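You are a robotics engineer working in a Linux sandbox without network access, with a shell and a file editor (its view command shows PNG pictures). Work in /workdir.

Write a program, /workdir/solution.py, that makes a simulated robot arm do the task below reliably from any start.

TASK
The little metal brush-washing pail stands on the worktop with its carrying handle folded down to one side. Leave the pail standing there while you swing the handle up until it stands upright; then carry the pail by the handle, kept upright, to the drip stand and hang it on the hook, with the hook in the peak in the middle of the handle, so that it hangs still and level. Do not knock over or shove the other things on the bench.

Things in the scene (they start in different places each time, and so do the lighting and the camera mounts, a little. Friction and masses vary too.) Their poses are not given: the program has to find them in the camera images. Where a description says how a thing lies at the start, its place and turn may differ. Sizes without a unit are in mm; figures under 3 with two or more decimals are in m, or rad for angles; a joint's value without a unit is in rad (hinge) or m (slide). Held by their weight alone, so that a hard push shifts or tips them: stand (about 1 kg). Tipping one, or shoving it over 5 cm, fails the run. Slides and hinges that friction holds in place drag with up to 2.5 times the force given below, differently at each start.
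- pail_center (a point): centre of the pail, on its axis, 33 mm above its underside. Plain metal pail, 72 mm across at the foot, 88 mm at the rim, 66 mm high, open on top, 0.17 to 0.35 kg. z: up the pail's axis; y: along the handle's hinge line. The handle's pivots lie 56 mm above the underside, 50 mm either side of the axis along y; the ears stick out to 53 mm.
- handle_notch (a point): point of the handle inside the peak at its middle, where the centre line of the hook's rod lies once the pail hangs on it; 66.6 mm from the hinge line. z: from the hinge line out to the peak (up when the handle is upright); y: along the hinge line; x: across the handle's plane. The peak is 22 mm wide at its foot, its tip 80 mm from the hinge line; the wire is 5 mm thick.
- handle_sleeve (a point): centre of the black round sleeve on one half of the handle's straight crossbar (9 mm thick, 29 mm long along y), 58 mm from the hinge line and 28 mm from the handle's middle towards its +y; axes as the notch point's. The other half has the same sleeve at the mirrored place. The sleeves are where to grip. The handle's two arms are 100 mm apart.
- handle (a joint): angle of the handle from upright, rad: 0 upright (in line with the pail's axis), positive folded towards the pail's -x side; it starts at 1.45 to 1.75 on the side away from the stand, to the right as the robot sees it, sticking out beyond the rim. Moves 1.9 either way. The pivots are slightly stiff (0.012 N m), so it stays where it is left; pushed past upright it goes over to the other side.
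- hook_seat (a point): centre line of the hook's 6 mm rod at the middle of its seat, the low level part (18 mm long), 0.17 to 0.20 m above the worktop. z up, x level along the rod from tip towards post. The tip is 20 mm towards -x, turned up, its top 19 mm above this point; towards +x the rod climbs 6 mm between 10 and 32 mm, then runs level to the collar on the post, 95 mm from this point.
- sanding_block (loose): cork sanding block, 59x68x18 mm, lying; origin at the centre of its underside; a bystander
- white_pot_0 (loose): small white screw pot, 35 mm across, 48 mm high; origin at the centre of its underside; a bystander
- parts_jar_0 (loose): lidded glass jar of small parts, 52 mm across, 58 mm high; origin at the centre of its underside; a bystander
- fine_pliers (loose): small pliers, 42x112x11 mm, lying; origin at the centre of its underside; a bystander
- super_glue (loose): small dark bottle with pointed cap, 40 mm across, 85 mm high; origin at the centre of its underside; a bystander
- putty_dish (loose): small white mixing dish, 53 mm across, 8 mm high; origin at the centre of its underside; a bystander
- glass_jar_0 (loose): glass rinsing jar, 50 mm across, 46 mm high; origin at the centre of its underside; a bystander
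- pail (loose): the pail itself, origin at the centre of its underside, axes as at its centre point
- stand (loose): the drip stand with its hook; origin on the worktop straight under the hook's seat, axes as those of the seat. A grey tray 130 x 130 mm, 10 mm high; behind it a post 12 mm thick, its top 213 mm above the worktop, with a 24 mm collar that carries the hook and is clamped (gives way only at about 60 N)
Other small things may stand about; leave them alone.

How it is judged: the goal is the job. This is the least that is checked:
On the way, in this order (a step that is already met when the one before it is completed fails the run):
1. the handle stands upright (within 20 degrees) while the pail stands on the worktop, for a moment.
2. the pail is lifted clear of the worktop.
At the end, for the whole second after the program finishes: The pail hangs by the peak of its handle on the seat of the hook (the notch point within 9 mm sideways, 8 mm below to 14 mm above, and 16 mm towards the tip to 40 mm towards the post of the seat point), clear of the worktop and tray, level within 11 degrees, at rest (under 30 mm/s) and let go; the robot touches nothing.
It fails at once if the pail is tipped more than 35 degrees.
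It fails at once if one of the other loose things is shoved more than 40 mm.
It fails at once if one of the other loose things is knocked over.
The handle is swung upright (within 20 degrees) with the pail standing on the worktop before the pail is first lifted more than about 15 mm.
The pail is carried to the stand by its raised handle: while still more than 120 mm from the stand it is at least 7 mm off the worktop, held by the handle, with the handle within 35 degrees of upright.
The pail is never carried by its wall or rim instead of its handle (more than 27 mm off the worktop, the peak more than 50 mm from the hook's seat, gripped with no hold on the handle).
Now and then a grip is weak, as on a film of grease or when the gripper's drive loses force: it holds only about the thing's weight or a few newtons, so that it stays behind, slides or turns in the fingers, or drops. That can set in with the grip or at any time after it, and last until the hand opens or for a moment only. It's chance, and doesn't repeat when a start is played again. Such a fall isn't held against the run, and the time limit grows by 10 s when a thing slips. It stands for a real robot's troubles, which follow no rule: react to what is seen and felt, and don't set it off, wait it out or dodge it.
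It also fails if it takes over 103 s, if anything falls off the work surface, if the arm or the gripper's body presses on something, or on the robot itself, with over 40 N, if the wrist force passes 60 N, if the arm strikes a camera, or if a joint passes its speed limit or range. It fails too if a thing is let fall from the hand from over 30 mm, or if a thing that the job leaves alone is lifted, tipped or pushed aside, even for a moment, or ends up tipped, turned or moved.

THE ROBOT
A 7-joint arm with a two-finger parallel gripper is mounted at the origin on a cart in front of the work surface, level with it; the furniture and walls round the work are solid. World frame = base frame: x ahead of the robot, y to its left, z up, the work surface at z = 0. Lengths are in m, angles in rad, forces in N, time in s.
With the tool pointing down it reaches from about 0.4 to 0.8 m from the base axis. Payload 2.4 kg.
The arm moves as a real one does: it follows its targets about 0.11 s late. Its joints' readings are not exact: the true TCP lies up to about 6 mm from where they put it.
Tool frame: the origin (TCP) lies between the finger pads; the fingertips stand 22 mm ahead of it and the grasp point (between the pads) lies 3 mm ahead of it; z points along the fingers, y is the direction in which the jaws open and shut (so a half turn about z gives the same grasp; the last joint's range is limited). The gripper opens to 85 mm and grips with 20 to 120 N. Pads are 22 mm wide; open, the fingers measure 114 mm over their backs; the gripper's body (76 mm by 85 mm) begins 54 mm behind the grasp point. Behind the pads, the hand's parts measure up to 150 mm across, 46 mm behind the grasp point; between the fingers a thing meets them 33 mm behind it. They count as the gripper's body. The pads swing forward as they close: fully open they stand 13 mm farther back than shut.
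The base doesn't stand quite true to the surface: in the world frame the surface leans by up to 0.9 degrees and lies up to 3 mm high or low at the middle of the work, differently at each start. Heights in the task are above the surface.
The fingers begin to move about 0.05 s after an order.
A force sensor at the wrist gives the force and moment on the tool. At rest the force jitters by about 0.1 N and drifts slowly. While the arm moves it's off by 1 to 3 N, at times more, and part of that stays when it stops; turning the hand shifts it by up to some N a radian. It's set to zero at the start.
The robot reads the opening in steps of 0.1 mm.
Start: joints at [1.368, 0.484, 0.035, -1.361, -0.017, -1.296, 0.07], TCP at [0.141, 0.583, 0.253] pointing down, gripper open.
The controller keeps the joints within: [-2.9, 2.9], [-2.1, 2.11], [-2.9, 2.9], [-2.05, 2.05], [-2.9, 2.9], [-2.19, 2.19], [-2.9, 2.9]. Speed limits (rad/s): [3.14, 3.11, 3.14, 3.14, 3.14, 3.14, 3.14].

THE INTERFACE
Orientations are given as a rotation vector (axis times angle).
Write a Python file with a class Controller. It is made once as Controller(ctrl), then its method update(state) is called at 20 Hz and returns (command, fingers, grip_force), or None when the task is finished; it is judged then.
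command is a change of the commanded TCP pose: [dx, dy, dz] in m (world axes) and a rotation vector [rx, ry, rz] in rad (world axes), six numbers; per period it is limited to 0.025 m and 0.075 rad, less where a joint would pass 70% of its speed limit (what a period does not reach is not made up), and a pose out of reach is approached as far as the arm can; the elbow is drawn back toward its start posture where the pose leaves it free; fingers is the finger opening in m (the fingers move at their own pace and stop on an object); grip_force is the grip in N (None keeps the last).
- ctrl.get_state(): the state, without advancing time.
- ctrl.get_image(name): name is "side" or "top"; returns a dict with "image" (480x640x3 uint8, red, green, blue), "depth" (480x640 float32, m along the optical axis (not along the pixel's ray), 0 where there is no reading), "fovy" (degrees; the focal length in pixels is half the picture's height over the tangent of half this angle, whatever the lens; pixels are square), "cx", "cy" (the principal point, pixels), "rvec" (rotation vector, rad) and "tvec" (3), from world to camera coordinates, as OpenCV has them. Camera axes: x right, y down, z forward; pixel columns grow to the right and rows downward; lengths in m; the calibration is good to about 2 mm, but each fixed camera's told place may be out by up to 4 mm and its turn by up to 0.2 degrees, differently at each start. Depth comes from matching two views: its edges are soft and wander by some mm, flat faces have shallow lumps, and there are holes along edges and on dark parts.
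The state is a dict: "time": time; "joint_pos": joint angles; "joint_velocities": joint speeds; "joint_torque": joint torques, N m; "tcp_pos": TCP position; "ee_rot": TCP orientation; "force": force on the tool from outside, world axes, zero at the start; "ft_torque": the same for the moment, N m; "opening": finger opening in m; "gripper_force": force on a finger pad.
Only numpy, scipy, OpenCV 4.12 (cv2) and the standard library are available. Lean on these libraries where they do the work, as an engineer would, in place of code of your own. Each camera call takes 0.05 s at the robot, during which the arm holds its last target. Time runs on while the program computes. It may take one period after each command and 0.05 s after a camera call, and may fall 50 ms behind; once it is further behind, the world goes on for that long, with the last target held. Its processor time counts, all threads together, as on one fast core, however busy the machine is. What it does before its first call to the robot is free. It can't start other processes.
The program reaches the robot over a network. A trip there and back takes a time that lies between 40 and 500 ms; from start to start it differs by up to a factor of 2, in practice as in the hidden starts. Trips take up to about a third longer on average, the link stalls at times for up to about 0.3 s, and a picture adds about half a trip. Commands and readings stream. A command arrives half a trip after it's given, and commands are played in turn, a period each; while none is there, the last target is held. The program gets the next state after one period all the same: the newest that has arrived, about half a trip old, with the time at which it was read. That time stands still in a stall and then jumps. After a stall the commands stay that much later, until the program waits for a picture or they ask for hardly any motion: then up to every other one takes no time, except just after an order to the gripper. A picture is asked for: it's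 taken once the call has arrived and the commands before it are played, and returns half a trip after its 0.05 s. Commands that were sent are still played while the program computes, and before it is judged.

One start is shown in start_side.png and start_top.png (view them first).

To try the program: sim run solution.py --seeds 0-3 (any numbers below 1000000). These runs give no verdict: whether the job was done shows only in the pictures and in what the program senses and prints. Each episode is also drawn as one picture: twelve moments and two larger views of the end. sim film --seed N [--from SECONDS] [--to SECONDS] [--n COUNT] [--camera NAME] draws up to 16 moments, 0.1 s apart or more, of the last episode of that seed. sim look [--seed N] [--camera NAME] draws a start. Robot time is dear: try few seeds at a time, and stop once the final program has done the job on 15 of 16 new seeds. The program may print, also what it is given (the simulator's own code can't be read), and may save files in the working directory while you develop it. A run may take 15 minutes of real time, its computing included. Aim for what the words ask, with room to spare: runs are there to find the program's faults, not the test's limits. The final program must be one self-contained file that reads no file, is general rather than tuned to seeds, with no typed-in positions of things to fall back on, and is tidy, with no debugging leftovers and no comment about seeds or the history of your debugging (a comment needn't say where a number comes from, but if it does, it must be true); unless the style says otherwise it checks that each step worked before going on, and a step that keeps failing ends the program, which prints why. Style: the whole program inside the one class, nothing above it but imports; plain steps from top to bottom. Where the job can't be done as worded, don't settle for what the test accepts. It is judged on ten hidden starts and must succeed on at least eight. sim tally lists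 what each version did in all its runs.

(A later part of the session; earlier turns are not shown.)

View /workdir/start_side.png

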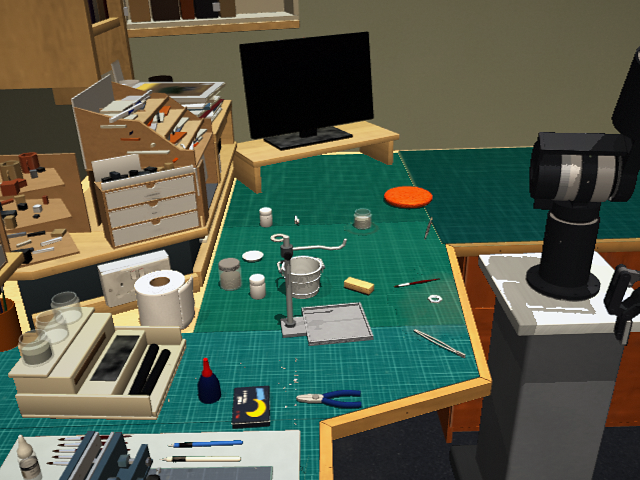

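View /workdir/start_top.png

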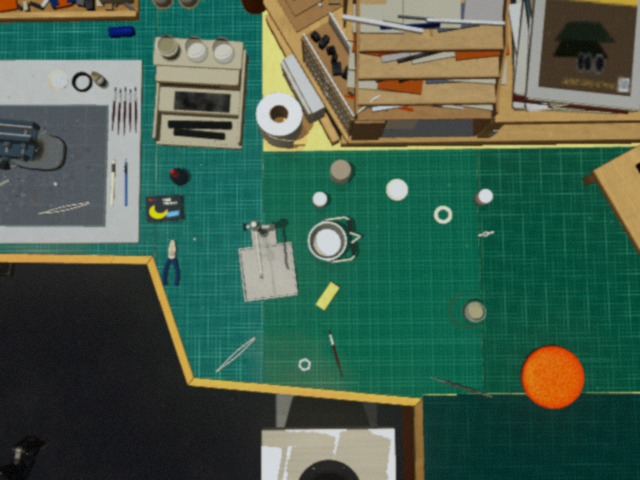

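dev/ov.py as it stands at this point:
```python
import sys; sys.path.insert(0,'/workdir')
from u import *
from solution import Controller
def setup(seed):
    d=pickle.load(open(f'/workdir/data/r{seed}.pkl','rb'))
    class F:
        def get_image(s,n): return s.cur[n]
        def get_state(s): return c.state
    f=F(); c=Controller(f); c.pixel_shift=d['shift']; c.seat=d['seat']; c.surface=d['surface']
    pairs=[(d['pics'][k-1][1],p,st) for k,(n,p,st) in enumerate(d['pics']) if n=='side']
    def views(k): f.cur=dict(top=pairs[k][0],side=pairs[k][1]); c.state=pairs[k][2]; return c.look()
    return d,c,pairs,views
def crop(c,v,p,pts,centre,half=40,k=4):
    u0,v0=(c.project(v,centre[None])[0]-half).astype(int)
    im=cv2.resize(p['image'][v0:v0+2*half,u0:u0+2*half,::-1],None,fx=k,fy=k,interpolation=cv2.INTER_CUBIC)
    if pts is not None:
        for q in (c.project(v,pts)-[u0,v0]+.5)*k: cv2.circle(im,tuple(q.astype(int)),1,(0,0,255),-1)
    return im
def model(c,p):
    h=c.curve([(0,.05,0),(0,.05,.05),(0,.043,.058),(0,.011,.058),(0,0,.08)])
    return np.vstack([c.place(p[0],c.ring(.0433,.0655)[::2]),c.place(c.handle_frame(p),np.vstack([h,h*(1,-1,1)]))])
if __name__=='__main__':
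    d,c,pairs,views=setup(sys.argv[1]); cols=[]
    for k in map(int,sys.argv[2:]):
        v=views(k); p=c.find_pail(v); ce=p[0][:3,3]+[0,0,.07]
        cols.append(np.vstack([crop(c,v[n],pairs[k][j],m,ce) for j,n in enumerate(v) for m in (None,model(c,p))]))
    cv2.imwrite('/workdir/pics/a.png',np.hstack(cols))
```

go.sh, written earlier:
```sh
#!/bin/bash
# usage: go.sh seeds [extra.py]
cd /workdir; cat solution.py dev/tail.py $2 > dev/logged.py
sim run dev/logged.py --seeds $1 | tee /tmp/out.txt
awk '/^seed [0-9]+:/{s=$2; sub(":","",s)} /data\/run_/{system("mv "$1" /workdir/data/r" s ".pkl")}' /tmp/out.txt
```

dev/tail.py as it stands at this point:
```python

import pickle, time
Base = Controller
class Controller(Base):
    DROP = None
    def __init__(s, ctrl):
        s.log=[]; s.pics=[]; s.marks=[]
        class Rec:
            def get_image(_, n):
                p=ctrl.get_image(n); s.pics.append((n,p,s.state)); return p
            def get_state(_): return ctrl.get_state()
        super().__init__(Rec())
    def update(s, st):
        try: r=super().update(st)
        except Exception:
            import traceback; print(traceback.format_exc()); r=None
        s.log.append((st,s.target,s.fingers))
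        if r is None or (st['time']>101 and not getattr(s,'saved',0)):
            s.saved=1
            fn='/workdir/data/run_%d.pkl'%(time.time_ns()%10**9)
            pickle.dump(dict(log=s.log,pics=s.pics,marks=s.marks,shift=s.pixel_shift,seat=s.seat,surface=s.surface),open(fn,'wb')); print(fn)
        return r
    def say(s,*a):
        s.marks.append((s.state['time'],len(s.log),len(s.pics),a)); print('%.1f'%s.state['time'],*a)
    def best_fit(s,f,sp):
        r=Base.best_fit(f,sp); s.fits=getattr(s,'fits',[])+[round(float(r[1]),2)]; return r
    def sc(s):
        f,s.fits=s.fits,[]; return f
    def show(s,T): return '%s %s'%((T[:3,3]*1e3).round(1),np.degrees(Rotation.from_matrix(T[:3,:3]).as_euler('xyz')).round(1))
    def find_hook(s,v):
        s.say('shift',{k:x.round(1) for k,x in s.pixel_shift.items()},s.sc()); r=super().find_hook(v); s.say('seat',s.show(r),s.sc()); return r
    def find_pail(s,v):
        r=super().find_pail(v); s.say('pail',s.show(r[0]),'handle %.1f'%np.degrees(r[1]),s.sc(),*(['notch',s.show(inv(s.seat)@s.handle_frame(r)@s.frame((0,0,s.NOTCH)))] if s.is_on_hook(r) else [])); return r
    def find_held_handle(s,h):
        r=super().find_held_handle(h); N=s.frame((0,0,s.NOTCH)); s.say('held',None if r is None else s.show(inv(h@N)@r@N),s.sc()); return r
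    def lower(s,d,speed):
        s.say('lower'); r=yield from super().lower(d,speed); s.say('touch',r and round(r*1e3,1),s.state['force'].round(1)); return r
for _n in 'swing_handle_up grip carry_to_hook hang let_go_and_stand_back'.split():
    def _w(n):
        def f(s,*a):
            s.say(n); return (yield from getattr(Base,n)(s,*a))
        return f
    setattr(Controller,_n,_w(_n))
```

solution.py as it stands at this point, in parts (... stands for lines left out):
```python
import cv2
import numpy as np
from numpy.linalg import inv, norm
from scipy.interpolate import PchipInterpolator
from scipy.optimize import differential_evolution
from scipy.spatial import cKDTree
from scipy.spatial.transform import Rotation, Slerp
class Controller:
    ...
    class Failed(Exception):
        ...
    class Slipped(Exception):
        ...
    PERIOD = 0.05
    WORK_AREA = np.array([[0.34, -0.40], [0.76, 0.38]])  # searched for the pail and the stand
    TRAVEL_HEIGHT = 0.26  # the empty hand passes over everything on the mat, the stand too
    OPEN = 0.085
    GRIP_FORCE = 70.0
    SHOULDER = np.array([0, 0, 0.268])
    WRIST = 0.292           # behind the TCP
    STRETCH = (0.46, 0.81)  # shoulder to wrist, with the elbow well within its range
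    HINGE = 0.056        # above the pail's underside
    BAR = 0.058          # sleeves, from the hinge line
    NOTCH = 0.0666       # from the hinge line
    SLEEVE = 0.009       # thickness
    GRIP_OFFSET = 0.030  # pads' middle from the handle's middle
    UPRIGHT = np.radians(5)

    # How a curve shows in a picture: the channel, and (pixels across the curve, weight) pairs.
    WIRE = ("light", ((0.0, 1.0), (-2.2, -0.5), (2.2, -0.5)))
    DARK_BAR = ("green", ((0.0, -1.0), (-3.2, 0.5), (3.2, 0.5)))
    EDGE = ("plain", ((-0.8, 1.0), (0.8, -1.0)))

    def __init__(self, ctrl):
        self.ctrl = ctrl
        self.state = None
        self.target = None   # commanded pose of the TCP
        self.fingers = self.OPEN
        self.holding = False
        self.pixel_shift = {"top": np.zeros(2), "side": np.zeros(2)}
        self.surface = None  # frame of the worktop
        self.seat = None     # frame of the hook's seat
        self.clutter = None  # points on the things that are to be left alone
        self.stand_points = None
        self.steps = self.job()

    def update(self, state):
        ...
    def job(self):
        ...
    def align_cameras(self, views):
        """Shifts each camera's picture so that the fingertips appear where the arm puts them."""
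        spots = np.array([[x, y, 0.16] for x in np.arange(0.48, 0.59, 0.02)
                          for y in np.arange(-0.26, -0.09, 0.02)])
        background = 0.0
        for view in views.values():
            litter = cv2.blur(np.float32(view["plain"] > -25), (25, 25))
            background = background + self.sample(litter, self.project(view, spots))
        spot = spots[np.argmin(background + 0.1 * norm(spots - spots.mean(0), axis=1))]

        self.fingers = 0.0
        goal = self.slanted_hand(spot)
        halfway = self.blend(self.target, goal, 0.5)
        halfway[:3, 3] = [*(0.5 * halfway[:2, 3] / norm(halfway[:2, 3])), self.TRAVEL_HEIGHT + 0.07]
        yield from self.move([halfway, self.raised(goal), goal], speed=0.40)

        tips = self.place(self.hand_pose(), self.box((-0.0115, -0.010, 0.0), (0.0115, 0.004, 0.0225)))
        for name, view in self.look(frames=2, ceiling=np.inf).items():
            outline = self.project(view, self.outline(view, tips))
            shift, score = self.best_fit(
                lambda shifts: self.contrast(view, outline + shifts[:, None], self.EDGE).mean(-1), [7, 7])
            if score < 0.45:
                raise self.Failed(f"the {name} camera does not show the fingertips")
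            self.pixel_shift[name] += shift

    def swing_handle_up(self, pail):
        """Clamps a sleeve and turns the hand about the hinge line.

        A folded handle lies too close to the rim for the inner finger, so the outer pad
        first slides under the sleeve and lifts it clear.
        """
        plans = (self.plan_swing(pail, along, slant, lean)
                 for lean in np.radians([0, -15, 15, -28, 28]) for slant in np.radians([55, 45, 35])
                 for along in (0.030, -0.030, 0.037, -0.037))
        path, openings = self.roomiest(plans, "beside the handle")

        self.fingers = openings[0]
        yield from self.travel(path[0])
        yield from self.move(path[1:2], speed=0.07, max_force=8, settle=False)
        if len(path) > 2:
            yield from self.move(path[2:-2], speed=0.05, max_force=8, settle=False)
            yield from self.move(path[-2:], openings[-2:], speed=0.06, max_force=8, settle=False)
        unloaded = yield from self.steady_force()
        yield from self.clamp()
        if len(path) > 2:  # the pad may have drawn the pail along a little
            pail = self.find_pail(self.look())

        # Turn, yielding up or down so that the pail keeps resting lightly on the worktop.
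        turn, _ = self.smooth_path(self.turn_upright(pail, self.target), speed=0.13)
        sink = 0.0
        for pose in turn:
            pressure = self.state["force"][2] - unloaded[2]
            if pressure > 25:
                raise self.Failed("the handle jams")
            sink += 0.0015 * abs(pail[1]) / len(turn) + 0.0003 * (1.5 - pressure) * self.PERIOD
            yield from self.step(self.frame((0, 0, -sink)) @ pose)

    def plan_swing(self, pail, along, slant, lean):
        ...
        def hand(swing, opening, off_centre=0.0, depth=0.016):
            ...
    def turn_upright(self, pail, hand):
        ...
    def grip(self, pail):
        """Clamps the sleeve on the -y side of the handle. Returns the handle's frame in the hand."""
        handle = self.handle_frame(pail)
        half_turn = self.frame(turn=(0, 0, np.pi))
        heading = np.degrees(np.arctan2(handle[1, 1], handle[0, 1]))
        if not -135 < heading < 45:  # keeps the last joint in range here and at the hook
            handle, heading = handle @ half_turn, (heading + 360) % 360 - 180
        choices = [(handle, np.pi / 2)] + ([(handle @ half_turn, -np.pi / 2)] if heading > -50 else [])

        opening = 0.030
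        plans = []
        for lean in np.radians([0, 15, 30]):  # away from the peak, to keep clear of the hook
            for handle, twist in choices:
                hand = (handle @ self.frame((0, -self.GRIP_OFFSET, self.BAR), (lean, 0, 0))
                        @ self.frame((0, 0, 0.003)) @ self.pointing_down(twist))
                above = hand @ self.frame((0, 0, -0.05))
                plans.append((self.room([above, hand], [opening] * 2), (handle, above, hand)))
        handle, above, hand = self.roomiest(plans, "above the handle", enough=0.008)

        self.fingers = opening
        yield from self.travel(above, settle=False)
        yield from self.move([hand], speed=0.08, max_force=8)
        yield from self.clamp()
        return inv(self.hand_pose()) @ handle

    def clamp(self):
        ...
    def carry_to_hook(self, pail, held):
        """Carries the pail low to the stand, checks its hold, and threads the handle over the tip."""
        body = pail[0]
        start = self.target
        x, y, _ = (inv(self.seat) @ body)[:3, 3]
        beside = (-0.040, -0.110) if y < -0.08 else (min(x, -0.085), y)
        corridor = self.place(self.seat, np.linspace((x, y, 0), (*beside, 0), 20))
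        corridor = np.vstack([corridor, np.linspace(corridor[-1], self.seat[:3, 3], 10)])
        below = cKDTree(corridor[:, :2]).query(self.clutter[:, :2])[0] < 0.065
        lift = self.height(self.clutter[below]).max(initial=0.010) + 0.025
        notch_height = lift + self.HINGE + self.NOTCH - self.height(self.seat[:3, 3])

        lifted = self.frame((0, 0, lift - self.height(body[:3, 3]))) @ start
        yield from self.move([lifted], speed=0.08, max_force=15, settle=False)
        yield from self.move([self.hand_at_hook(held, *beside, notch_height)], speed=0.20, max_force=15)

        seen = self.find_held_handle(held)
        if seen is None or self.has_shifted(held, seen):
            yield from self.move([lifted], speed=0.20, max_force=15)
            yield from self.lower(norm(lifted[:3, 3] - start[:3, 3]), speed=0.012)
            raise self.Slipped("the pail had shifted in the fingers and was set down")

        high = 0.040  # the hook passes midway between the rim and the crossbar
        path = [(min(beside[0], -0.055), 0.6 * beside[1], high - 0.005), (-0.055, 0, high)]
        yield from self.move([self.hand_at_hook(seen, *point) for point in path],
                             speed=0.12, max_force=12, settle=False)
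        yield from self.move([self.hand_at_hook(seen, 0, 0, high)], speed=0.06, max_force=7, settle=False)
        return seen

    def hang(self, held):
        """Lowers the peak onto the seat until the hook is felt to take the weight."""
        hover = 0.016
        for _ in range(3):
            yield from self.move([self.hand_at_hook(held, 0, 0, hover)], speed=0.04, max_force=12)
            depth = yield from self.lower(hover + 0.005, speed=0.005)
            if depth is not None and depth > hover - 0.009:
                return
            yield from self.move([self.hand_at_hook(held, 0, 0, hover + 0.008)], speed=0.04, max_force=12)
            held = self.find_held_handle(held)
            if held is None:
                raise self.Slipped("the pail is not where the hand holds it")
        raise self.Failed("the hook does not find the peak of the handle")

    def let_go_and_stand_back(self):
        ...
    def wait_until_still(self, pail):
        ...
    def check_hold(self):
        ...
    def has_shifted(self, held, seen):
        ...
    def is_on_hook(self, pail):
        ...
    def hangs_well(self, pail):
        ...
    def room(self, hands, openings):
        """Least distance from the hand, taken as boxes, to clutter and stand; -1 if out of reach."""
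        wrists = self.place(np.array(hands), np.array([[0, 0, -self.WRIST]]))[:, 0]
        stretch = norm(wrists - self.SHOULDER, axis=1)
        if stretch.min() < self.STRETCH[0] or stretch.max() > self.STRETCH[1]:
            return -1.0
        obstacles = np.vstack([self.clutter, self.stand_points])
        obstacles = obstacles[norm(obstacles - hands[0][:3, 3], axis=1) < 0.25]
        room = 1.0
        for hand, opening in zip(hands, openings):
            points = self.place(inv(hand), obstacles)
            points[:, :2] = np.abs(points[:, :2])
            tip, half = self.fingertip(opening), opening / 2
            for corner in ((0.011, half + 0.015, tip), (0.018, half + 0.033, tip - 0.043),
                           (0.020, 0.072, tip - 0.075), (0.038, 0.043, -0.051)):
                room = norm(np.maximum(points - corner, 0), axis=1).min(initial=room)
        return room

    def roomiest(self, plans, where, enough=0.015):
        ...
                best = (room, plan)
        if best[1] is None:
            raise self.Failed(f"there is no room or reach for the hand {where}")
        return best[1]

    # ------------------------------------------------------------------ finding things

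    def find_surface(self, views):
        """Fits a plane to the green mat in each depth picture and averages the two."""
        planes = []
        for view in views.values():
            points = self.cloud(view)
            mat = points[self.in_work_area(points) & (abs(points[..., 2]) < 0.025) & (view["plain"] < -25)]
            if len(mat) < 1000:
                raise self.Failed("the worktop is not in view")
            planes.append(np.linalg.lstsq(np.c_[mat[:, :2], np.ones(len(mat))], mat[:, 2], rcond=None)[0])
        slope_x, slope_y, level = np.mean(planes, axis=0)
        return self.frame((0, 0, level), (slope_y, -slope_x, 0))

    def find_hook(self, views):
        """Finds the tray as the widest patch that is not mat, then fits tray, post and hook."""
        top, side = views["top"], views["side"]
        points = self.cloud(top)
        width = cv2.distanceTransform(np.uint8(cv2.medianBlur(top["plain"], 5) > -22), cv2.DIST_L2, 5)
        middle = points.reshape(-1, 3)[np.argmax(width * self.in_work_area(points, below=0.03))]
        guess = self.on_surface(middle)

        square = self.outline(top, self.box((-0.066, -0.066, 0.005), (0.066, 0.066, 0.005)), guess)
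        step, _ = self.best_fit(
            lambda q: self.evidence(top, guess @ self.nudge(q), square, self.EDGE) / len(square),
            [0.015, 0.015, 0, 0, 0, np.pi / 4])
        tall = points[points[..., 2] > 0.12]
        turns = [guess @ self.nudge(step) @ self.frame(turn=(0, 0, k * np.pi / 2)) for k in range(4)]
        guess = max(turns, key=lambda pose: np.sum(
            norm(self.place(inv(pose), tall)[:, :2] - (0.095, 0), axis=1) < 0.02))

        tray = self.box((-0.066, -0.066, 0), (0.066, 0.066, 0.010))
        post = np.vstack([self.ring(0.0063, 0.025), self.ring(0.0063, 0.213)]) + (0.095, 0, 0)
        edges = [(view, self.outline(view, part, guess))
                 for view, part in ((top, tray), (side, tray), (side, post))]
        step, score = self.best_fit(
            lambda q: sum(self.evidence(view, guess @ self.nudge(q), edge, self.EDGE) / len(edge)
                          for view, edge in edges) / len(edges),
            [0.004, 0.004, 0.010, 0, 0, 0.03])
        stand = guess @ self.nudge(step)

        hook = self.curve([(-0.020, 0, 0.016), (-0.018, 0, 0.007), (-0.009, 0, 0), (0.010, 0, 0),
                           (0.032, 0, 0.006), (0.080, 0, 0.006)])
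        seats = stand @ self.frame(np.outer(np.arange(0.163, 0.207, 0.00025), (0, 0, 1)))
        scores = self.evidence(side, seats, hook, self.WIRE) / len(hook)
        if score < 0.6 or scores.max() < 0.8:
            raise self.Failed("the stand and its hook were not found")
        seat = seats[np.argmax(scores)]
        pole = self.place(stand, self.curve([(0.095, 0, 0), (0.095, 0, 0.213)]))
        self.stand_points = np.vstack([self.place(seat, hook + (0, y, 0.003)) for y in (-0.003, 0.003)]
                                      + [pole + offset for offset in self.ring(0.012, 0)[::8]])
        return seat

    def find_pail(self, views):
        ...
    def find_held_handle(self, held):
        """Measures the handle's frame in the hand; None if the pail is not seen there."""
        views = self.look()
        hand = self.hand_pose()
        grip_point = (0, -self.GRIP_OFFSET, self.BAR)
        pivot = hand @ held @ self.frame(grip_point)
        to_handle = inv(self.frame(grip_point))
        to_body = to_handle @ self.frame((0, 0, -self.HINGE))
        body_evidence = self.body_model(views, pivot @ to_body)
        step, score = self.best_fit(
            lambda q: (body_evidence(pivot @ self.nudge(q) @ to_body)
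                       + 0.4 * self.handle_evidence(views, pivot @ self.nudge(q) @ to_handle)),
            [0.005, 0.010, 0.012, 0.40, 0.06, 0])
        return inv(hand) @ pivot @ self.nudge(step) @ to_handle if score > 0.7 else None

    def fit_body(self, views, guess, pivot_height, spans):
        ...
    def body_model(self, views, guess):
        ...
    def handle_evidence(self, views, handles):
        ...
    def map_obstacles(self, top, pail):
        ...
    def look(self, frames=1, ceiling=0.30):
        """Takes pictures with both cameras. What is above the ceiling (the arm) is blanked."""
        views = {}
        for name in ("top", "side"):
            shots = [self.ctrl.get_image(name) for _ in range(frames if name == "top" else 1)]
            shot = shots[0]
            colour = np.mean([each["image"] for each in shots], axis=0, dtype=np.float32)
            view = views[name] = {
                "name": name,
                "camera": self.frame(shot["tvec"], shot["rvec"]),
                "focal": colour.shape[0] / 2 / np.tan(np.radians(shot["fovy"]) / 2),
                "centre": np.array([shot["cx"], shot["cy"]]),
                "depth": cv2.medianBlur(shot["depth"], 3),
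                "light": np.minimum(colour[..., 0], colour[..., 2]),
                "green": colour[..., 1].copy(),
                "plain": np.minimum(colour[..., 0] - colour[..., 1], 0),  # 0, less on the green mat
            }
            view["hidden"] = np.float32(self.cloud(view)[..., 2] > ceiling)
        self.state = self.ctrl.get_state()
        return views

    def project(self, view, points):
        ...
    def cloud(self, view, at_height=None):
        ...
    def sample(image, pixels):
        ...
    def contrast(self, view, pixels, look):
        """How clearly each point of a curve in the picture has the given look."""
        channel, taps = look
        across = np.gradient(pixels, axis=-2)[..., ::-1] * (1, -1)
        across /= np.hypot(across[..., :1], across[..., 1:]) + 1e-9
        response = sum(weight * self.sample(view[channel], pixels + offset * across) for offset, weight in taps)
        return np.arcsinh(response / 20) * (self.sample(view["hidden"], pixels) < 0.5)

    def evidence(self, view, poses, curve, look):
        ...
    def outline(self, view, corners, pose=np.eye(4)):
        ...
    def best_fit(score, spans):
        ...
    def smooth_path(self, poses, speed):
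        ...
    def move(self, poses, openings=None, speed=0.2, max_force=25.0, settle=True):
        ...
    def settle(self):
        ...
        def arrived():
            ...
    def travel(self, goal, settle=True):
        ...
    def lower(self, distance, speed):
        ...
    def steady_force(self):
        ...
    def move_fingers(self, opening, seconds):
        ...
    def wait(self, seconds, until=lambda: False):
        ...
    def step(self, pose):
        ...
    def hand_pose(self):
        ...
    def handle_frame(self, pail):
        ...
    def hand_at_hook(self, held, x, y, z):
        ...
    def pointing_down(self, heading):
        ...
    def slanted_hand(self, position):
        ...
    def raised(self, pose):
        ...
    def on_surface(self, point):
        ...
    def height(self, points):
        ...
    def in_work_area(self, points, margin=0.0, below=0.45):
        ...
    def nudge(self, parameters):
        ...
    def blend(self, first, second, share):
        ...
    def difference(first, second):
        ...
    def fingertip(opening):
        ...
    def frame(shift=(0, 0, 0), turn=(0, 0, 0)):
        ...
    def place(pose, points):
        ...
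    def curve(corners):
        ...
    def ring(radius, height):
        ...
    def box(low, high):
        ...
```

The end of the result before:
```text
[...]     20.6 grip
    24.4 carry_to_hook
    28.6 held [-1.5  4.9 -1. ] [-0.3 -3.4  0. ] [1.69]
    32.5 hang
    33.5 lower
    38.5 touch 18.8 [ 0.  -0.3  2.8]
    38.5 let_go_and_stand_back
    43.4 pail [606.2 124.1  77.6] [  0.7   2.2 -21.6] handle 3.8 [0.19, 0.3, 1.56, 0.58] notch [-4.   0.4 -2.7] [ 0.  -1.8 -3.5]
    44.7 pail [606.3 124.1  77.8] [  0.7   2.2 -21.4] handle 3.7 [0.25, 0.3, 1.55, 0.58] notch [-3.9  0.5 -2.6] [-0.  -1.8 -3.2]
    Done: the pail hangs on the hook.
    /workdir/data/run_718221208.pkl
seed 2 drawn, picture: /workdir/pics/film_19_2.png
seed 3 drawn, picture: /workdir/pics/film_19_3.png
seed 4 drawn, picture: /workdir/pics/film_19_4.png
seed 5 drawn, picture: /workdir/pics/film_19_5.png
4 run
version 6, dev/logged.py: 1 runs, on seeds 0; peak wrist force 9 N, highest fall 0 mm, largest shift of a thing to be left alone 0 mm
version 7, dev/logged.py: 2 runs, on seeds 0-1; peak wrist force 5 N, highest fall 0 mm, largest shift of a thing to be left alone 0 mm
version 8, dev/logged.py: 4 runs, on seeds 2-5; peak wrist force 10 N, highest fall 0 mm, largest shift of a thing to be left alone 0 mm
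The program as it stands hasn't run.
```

```bash
cd /workdir; cat > dev/study.py <<'E'

L=Controller
class Controller(L):
    def swing_handle_up(s,p):
        raise s.Failed('enough'); yield
E
dev/go.sh 2 dev/study.py; cd dev; cat > v7.py <<'E'
from ov import *
rows=[[],[],[],[]]
for seed in sys.argv[1:]:
    d,c,pairs,views=setup(seed); c.pixel_shift={k:np.zeros(2) for k in c.pixel_shift}
    v=views(1); T=c.hand_pose(); tips=c.place(T,c.box((-0.0115,-0.01,0),(0.0115,.004,.0225)))
    for j,n in enumerate(v):
        o=c.project(v[n],c.outline(v[n],tips)); g=np.mgrid[-8:8:.2,-8:8:.2].reshape(2,-1).T
        sc=c.contrast(v[n],o+g[:,None],c.EDGE).mean(-1); print(seed,n,g[sc.argmax()].round(1),sc.max().round(2),d['shift'][n].round(1),T[:3,3].round(3))
        rows[2*j].append(crop(c,v[n],pairs[1][j],c.outline(v[n],tips),T[:3,3],25,8))
        rows[2*j+1].append(cv2.resize(cv2.applyColorMap(np.uint8(np.clip(sc.reshape(80,80).T,0,1.6)*159),cv2.COLORMAP_TURBO),(400,400)))
cv2.imwrite('../pics/a.png',np.vstack([np.hstack(r) for r in rows]))
E
python3 v7.py 2 3 4 5
```

View /workdir/pics/a.png

```text
seed 2: ran (8.05 s, 0.62 s of it while the program computed)
  peaks (forces smoothed over 0.04 s; joint_speed as a share of its limit): {'wrist_N': 1.19, 'joint_speed': 0.35}
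  printed:
    6.1 shift {'top': array([-1.7, -0.3]), 'side': array([-2. , -6.1])} [1.14, 0.82]
    6.1 seat [477.4  77.  166.9] [  0.8  -0.1 -16.3] [1.2, 0.91]
    6.1 pail [ 510.1 -110.     1.1] [-9.1 -5.6 54.4] handle 70.1 [1.03, 1.13, 0.33, 0.88]
    Stopped: enough.
    /workdir/data/run_550703753.pkl
seed 2 drawn, picture: /workdir/pics/film_20_2.png
1 run
2 top [-1.2 -0.4] 1.14 [-1.7 -0.3] [ 0.52  -0.2    0.161]
2 side [-2.  -6.2] 0.82 [-2.  -6.1] [ 0.52  -0.2    0.161]
3 top [1.4 0.6] 0.83 [1.4 0.6] [ 0.52  -0.179  0.161]
3 side [ 1.4 -0.8] 1.46 [ 1.5 -0.9] [ 0.52  -0.179  0.161]
4 top [-1.2  3.4] 1.06 [-1.1  3.4] [ 0.52  -0.179  0.161]
4 side [-0.4  2. ] 1.39 [-0.5  1.9] [ 0.52  -0.179  0.161]
5 top [-1.2  1.6] 0.9 [-1.2  1.6] [ 0.52  -0.18   0.161]
5 side [0.6 0.8] 1.61 [0.6 0.8] [ 0.52  -0.18   0.161]
```

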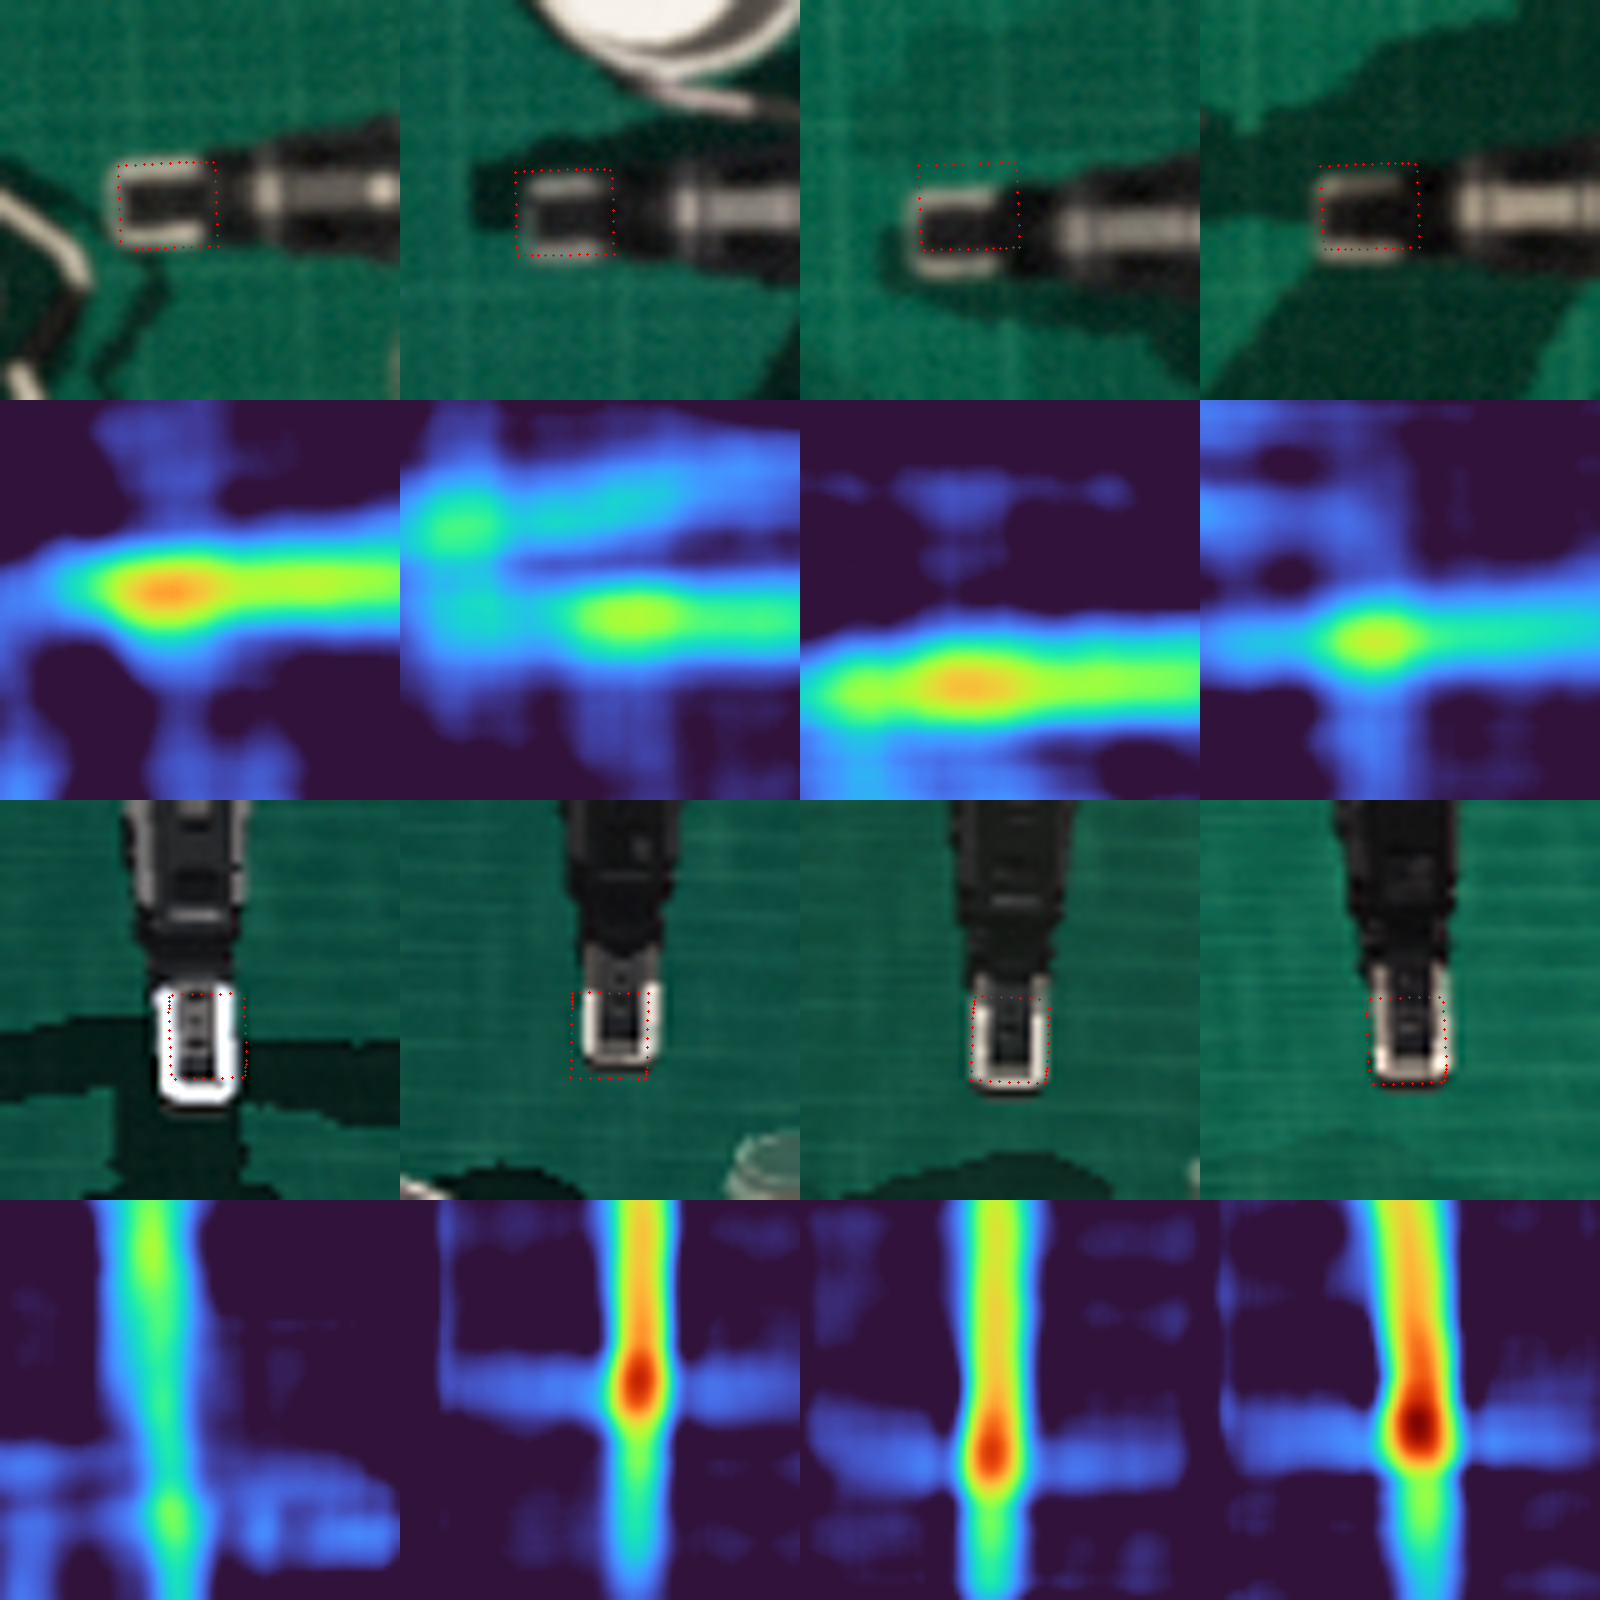

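```bash
cd /workdir; python3 - <<'E'
s=open('solution.py').read()
def rep(a,b):
    global s
    assert s.count(a)==1,(a,s.count(a)); s=s.replace(a,b)
a=s.index('        spot = spots[np.argmin'); b=s.index('    def swing_handle_up')
s=s[:a]+'''        cost = background + 0.1 * norm(spots - spots.mean(0), axis=1)

        self.fingers = 0.0
        halfway = self.blend(self.target, self.slanted_hand(spots.mean(0)), 0.5)
        halfway[:3, 3] = [*(0.5 * halfway[:2, 3] / norm(halfway[:2, 3])), self.TRAVEL_HEIGHT + 0.07]
        way = [halfway]
        for _ in range(3):
            spot = spots[np.argmin(cost)]
            goal = self.slanted_hand(spot)
            yield from self.move([*way, self.raised(goal), goal], speed=0.40)
            shifts = {name: self.find_fingertips(view) for name, view in self.look(2, ceiling=np.inf).items()}
            if all(shift is not None for shift in shifts.values()):
                self.pixel_shift = shifts
                return
            cost[norm(spots - spot, axis=1) < 0.05] += 1
            way = []
        raise self.Failed("the cameras do not show the fingertips")

'''+s[b:]
rep('''    def find_surface(self''','''    def find_fingertips(self, view):
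        """Pixels by which the shut fingertips lie off their expected place; None if they are unclear."""
        # The outline of the slanted tips: the upper finger's back adds to it, the lower corner is rounded.
        tips = self.box((-0.0115, -0.010, 0.0), (0.0115, 0.004, 0.0225))
        outline = self.project(view, self.outline(view, self.place(self.hand_pose(), tips)))
        shifts = np.mgrid[-8:8:0.25, -8:8:0.25].reshape(2, -1).T
        scores = self.contrast(view, outline + shifts[:, None], self.HUE_EDGE).mean(-1)
        rough = shifts[np.argmax(scores)]
        if scores.max() < 0.9 or scores[norm(shifts - rough, axis=1) > 3].max() > 0.92 * scores.max():
            return None
        fine, _ = self.best_fit(
            lambda q: self.contrast(view, outline + rough + q[:, None], self.EDGE).mean(-1), [1.2, 1.2])
        return rough + fine

    def find_surface(self''')
rep('''    EDGE = ("plain", ((-0.8, 1.0), (0.8, -1.0)))
''','''    EDGE = ("plain", ((-0.8, 1.0), (0.8, -1.0)))
    HUE_EDGE = ("hue", ((-1.2, 1.0), (1.2, -1.0)))  # less exact, but blind to shadows
''')
rep('''            view["hidden"]''','''            view["hue"] = 100 * view["plain"] / (view["green"] + 10)
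            view["hidden"]''')
rep("if score < 0.6 or scores.max() < 0.8:","if score < 1.0 or scores.max() < 0.8:")
rep("seat = seats[np.argmax(scores)]","seat = seats[np.argmax(scores)] @ self.frame((0, 0, -0.002))  # the rod is brightest along its top")
rep("self.lower(hover + 0.005, speed=0.005)","self.lower(hover + 0.007, speed=0.005)")
rep("hover = 0.016","hover = 0.015")
rep("high = 0.040 ","high = 0.041 ")
rep("(0.038, 0.043, -0.051)):","(0.038, 0.043, -0.051), (0.09, 0.09, -0.22)):")
rep("axis=1) < 0.25]","axis=1) < 0.40]")
rep('''        yield from self.clamp()
        return inv(self.hand_pose()) @ handle''','''        yield from self.clamp()
        self.body_in_handle = inv(handle) @ pail[0]
        return inv(self.hand_pose()) @ handle''')
rep("to_body = to_handle @ self.frame((0, 0, -self.HINGE))","to_body = to_handle @ self.body_in_handle")
rep("        self.stand_points = None\n","        self.stand_points = None\n        self.body_in_handle = None\n")
open('solution.py','w').write(s)
E
cd dev; cat > v7.py <<'E'
from ov import *
rows=[[],[]]
for seed in sys.argv[1:]:
    d,c,pairs,views=setup(seed); c.pixel_shift={k:np.zeros(2) for k in c.pixel_shift}
    v=views(1); T=c.hand_pose(); tips=c.place(T,c.box((-0.0115,-0.01,0),(0.0115,.004,.0225)))
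    for j,n in enumerate(v):
        o=c.project(v[n],c.outline(v[n],tips)); g=np.mgrid[-8:8:.2,-8:8:.2].reshape(2,-1).T
        sc=c.contrast(v[n],o+g[:,None],c.HUE_EDGE).mean(-1); b=g[sc.argmax()]
        print(seed,n,b.round(1),sc.max().round(2),'second %.2f'%(sc[np.linalg.norm(g-b,axis=1)>3].max()/sc.max()),'old',d['shift'][n].round(1),'new',c.find_fingertips(v[n]))
E
python3 v7.py 0 1 2 3 4 5
```

```text
0 top [-1.4  0. ] 1.49 second 0.75 old [-1.3  0.2] new [-1.35082254  0.12466619]
0 side [1.2 3. ] 1.69 second 0.80 old [1.3 3.4] new [1.37570157 3.39824728]
1 top [-3.2  2.4] 1.41 second 0.77 old [-2.7  2.2] new [-2.68938969  2.17276546]
1 side [1.2 0.4] 1.7 second 0.78 old [1.3 0.4] new [1.2069525  0.46594541]
2 top [-1.6 -0.4] 1.45 second 0.78 old [-1.7 -0.3] new [-1.11141417 -0.39849349]
2 side [-1.4  4.6] 1.54 second 0.82 old [-2.  -6.1] new [-1.25761027  4.34082509]
3 top [0.8 0.4] 1.36 second 0.73 old [1.4 0.6] new [1.39517427 0.60881456]
3 side [ 1.4 -1. ] 1.67 second 0.78 old [ 1.5 -0.9] new [ 1.46413992 -0.89142889]
4 top [-2.   3.4] 1.45 second 0.80 old [-1.1  3.4] new [-1.05815316  3.46816989]
4 side [-0.4  1.6] 1.58 second 0.79 old [-0.5  1.9] new [-0.43186473  1.97840578]
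5 top [-1.4  1.4] 1.45 second 0.74 old [-1.2  1.6] new [-1.14336209  1.56943714]
5 side [0.6 0.8] 1.7 second 0.80 old [0.6 0.8] new [0.63817915 0.75592938]
```

```bash
cd /workdir; python3 - <<'E'
t=open('dev/tail.py').read()
t=t.replace("    def lower(s,d,speed):","""    def roomiest(s,plans,where,**k):
        seen=[]
        def g():
            for r,p in plans: seen.append(round(r*1e3)); yield r,p
        try: return super().roomiest(g(),where,**k)
        finally: s.say('room',seen)
    def lower(s,d,speed):""")
t=t.replace("(T[:3,3]*1e3).round(1),np.degrees(Rotation.from_matrix(T[:3,:3]).as_euler('xyz')).round(1))","(T[:3,3]*1e3).round(1).tolist(),np.degrees(Rotation.from_matrix(T[:3,:3]).as_euler('xyz')).round(1).tolist())")
open('dev/tail.py','w').write(t)
E
dev/go.sh 2,16,23,35,39,41
```

```text
seed 2: ran (47.5 s, 2.12 s of it while the program computed)
  peaks (forces smoothed over 0.04 s; joint_speed as a share of its limit): {'wrist_N': 6.25, 'joint_speed': 0.67}
  printed:
    6.1 shift {'top': array([-1.6, -0.4]), 'side': array([-1.3,  4.1])} [1.14, 0.72]
    6.1 seat [479.8, 76.0, 188.2] [0.8, -0.1, -17.8] [1.2, 1.44]
    6.1 pail [498.7, -107.9, 0.0] [0.2, -0.8, 53.1] handle 87.0 [1.85, 2.14]
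    6.1 swing_handle_up
    6.1 room [-1000, 46]
    13.7 pail [498.9, -106.6, 0.4] [0.2, -0.8, 54.8] handle 63.7 [1.86, 1.7]
    17.2 let_go_and_stand_back
    21.8 pail [495.4, -109.2, -0.3] [0.2, -0.8, 54.8] handle -4.1 [1.87, 1.12]
    21.8 grip
    21.8 room [78]
    26.0 carry_to_hook
    29.9 held [0.2, 5.0, -0.9] [-0.4, -0.4, 0.0] [1.38]
    33.4 hang
    34.7 lower
    38.8 touch 14.6 [-1.   0.1  4. ]
    38.8 let_go_and_stand_back
    44.2 pail [480.4, 79.1, 66.3] [1.0, -2.1, -16.7] handle -2.3 [0.27, 0.39, 1.43, 0.88] notch [-2.0, 0.9, 0.7] [0.2, 0.4, 1.1]
    45.5 pail [480.5, 79.2, 66.4] [1.0, -2.0, -16.9] handle -3.5 [0.19, 0.25, 1.43, 0.91] notch [-0.5, 1.1, 0.8] [0.2, 1.6, 1.0]
    Done: the pail hangs on the hook.
    /workdir/data/run_953025220.pkl
seed 16: ran (46.0 s, 2.44 s of it while the program computed)
  peaks (forces smoothed over 0.04 s; joint_speed as a share of its limit): {'wrist_N': 5.27, 'joint_speed': 0.6}
  printed:
    5.6 shift {'top': array([1.1, 1.8]), 'side': array([0.1, 0.1])} [1.03, 1.52]
    5.6 seat [634.8, 128.5, 197.4] [-0.5, 0.2, 14.2] [1.47, 1.29]
    5.6 pail [537.2, -201.0, 7.2] [-0.2, 0.5, 68.3] handle 84.1 [1.75, 2.32]
    5.6 swing_handle_up
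    5.6 room [0, 17]
    13.6 pail [537.1, -200.4, 7.3] [-0.2, 0.5, 68.8] handle 59.6 [1.68, 2.02]
    16.8 let_go_and_stand_back
    21.0 pail [534.0, -202.4, 7.4] [-0.2, 0.5, 68.9] handle 1.3 [1.86, 1.27]
    21.0 grip
    21.0 room [94]
    24.8 carry_to_hook
    28.8 held [5.0, 1.0, -0.9] [0.0, 0.3, 0.0] [1.31]
    32.4 hang
    33.5 lower
    37.7 touch 15.9 [-1.3  2.9  3.3]
    37.7 let_go_and_stand_back
    42.5 pail [637.6, 128.3, 75.0] [-0.3, 0.6, 32.8] handle -8.8 [0.16, 0.18, 1.37, 0.45] notch [13.4, 3.3, -0.7] [0.2, 9.1, 18.6]
    43.9 pail [639.3, 128.2, 74.6] [-0.8, -0.5, 33.0] handle -9.3 [0.16, 0.19, 1.43, 0.58] notch [12.8, 3.3, -0.9] [-0.4, 8.4, 18.8]
    Done: the pail hangs on the hook.
    /workdir/data/run_895713975.pkl
seed 23: ran (46.18 s, 2.04 s of it while the program computed)
  peaks (forces smoothed over 0.04 s; joint_speed as a share of its limit): {'wrist_N': 7.09, 'joint_speed': 0.66}
  printed:
    5.4 shift {'top': array([-0.4,  0.6]), 'side': array([0.2, 1.2])} [1.18, 1.32]
    5.4 seat [551.6, 110.2, 184.9] [-0.3, -0.4, -11.2] [1.2, 1.09]
    5.4 pail [650.5, -21.4, 5.1] [-0.4, 0.2, 70.7] handle 96.7 [1.54, 1.66]
    5.4 swing_handle_up
    5.4 room [8, 43]
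    13.1 pail [650.5, -20.6, 4.9] [-0.5, 0.2, 70.7] handle 60.6 [1.41, 2.03]
    16.4 let_go_and_stand_back
    20.7 pail [649.6, -22.9, 5.0] [-0.5, 0.2, 69.9] handle -1.3 [1.53, 1.4]
    20.7 grip
    20.7 room [18]
    24.6 carry_to_hook
    29.2 held [0.8, 4.5, -0.5] [-0.5, -0.2, 0.0] [1.61]
    32.4 hang
    33.6 lower
    37.8 touch 15.2 [-1.9 -1.7  5.7]
    37.8 let_go_and_stand_back
    42.8 pail [551.2, 110.0, 63.3] [-0.9, -0.1, -12.0] handle 0.0 [0.24, 0.42, 1.28, 0.86] notch [-0.8, 1.5, 1.0] [-0.6, 0.2, -0.8]
    44.1 pail [551.2, 110.6, 63.6] [-0.7, -0.2, -11.8] handle -0.6 [0.14, 0.18, 1.28, 0.85] notch [-0.1, 1.6, 1.2] [-0.4, 0.9, -0.5]
    Done: the pail hangs on the hook.
    /workdir/data/run_300158948.pkl
seed 35: ran (46.18 s, 2.11 s of it while the program computed)
  peaks (forces smoothed over 0.04 s; joint_speed as a share of its limit): {'wrist_N': 6.42, 'joint_speed': 0.35}
  printed:
    5.6 shift {'top': array([-0.8,  1.6]), 'side': array([1.7, 1.7])} [1.03, 1.58]
    5.6 seat [615.2, 44.2, 197.4] [0.4, 0.0, 16.4] [1.14, 1.43]
    5.6 pail [450.4, -63.0, 2.9] [-0.0, 0.4, -80.2] handle -98.0 [1.87, 1.51]
    5.6 swing_handle_up
    5.6 room [-1000, 84]
    12.4 pail [449.6, -62.1, 2.9] [-0.1, 0.4, -80.2] handle -59.3 [1.77, 1.98]
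    15.6 let_go_and_stand_back
    20.0 pail [446.9, -65.8, 2.7] [-0.0, 0.4, -79.3] handle 3.3 [1.82, 1.49]
    20.0 grip
    20.0 room [-1000, 87]
    23.6 carry_to_hook
    28.5 held [3.8, -3.6, -1.6] [-2.1, 0.8, -0.0] [1.02]
    32.6 hang
    33.9 lower
    38.0 touch 14.7 [-0.3  0.4  3.1]
    38.0 let_go_and_stand_back
    42.9 pail [616.2, 46.0, 74.7] [0.3, 1.5, 12.7] handle -2.1 [0.07, 0.09, 1.46, 0.31] notch [7.1, 0.4, -0.2] [-0.1, 3.5, -3.7]
    44.1 pail [615.5, 45.6, 74.8] [0.4, 2.1, 18.2] handle -11.8 [0.04, 0.14, 1.45, 0.33] notch [18.9, 0.9, -2.0] [-0.0, 14.0, 1.8]
    Done: the pail hangs on the hook.
    /workdir/data/run_384137798.pkl
seed 39: ran (46.83 s, 2.15 s of it while the program computed)
  peaks (forces smoothed over 0.04 s; joint_speed as a share of its limit): {'wrist_N': 8.97, 'joint_speed': 0.63}
  printed:
    5.3 shift {'top': array([-0.4,  0.4]), 'side': array([-0.6,  0.4])} [1.22, 1.33]
    5.3 seat [622.5, 130.2, 193.0] [0.6, -0.5, -10.8] [1.5, 1.26]
    5.3 pail [661.8, -187.0, 1.9] [-0.2, -0.8, 56.3] handle 99.8 [1.85, 1.61]
    5.3 swing_handle_up
    5.3 room [60]
    13.1 pail [662.1, -186.6, 1.8] [-0.2, -0.8, 56.4] handle 60.8 [1.79, 1.99]
    16.4 let_go_and_stand_back
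    20.9 pail [660.9, -187.2, 1.7] [-0.2, -0.7, 57.9] handle 3.3 [1.88, 1.14]
    20.9 grip
    20.9 room [83]
    24.8 carry_to_hook
    29.9 held [-0.1, 4.3, -1.4] [-0.7, -1.5, 0.0] [1.45]
    33.0 hang
    34.2 lower
    38.6 touch 16.0 [-1.3 -2.   5.4]
    38.6 let_go_and_stand_back
    43.6 pail [621.2, 132.3, 70.0] [0.7, 2.3, -10.0] handle 2.5 [0.19, 0.3, 1.28, 0.51] notch [0.3, 0.3, -0.4] [0.1, 0.2, 0.8]
    44.8 pail [621.1, 132.5, 70.1] [0.7, 2.3, -9.9] handle 2.7 [0.13, 0.2, 1.28, 0.53] notch [0.2, 0.4, -0.3] [0.1, 0.2, 0.8]
    Done: the pail hangs on the hook.
    /workdir/data/run_328036920.pkl
seed 41: ran (46.76 s, 1.76 s of it while the program computed)
  peaks (forces smoothed over 0.04 s; joint_speed as a share of its limit): {'wrist_N': 6.56, 'joint_speed': 0.6}
  printed:
    6.2 shift {'top': array([-1.1,  2.6]), 'side': array([ 1.8, -1.7])} [0.79, 1.36]
    6.2 seat [677.3, 209.8, 189.3] [-0.8, -0.1, 4.2] [1.15, 1.17]
    6.2 pail [610.9, 28.1, 4.7] [0.1, -0.8, -85.0] handle -88.4 [1.6, 1.87]
    6.2 swing_handle_up
    6.2 room [0, 21]
    14.1 pail [610.5, 28.8, 4.9] [0.1, -0.8, -84.7] handle -59.4 [1.54, 1.88]
    17.3 let_go_and_stand_back
    21.7 pail [609.3, 25.2, 4.6] [0.1, -0.8, -85.2] handle 1.6 [1.69, 1.39]
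    21.7 grip
    21.7 room [111]
    25.5 carry_to_hook
    30.6 held [2.0, 6.5, 0.7] [-2.8, -0.2, 0.0] [1.14]
    34.0 hang
    35.2 lower
    38.7 touch 10.7 [ 0.3 -2.4 -0.6]
    38.7 let_go_and_stand_back
    43.7 pail [678.4, 211.1, 66.8] [-0.6, -0.9, -4.6] handle 5.4 [0.22, 0.28, 1.3, 0.55] notch [-6.7, 3.6, -0.2] [0.2, -6.0, -8.8]
    45.0 pail [678.3, 211.2, 66.8] [-0.4, -0.8, -4.7] handle 5.6 [0.19, 0.24, 1.3, 0.57] notch [-6.8, 3.4, -0.2] [0.4, -6.1, -8.9]
    Done: the pail hangs on the hook.
    /workdir/data/run_150841359.pkl
seed 2 drawn, picture: /workdir/pics/film_26_2.png
seed 16 drawn, picture: /workdir/pics/film_26_16.png
seed 23 drawn, picture: /workdir/pics/film_26_23.png
seed 35 drawn, picture: /workdir/pics/film_26_35.png
seed 39 drawn, picture: /workdir/pics/film_26_39.png
seed 41 drawn, picture: /workdir/pics/film_26_41.png
6 run
```

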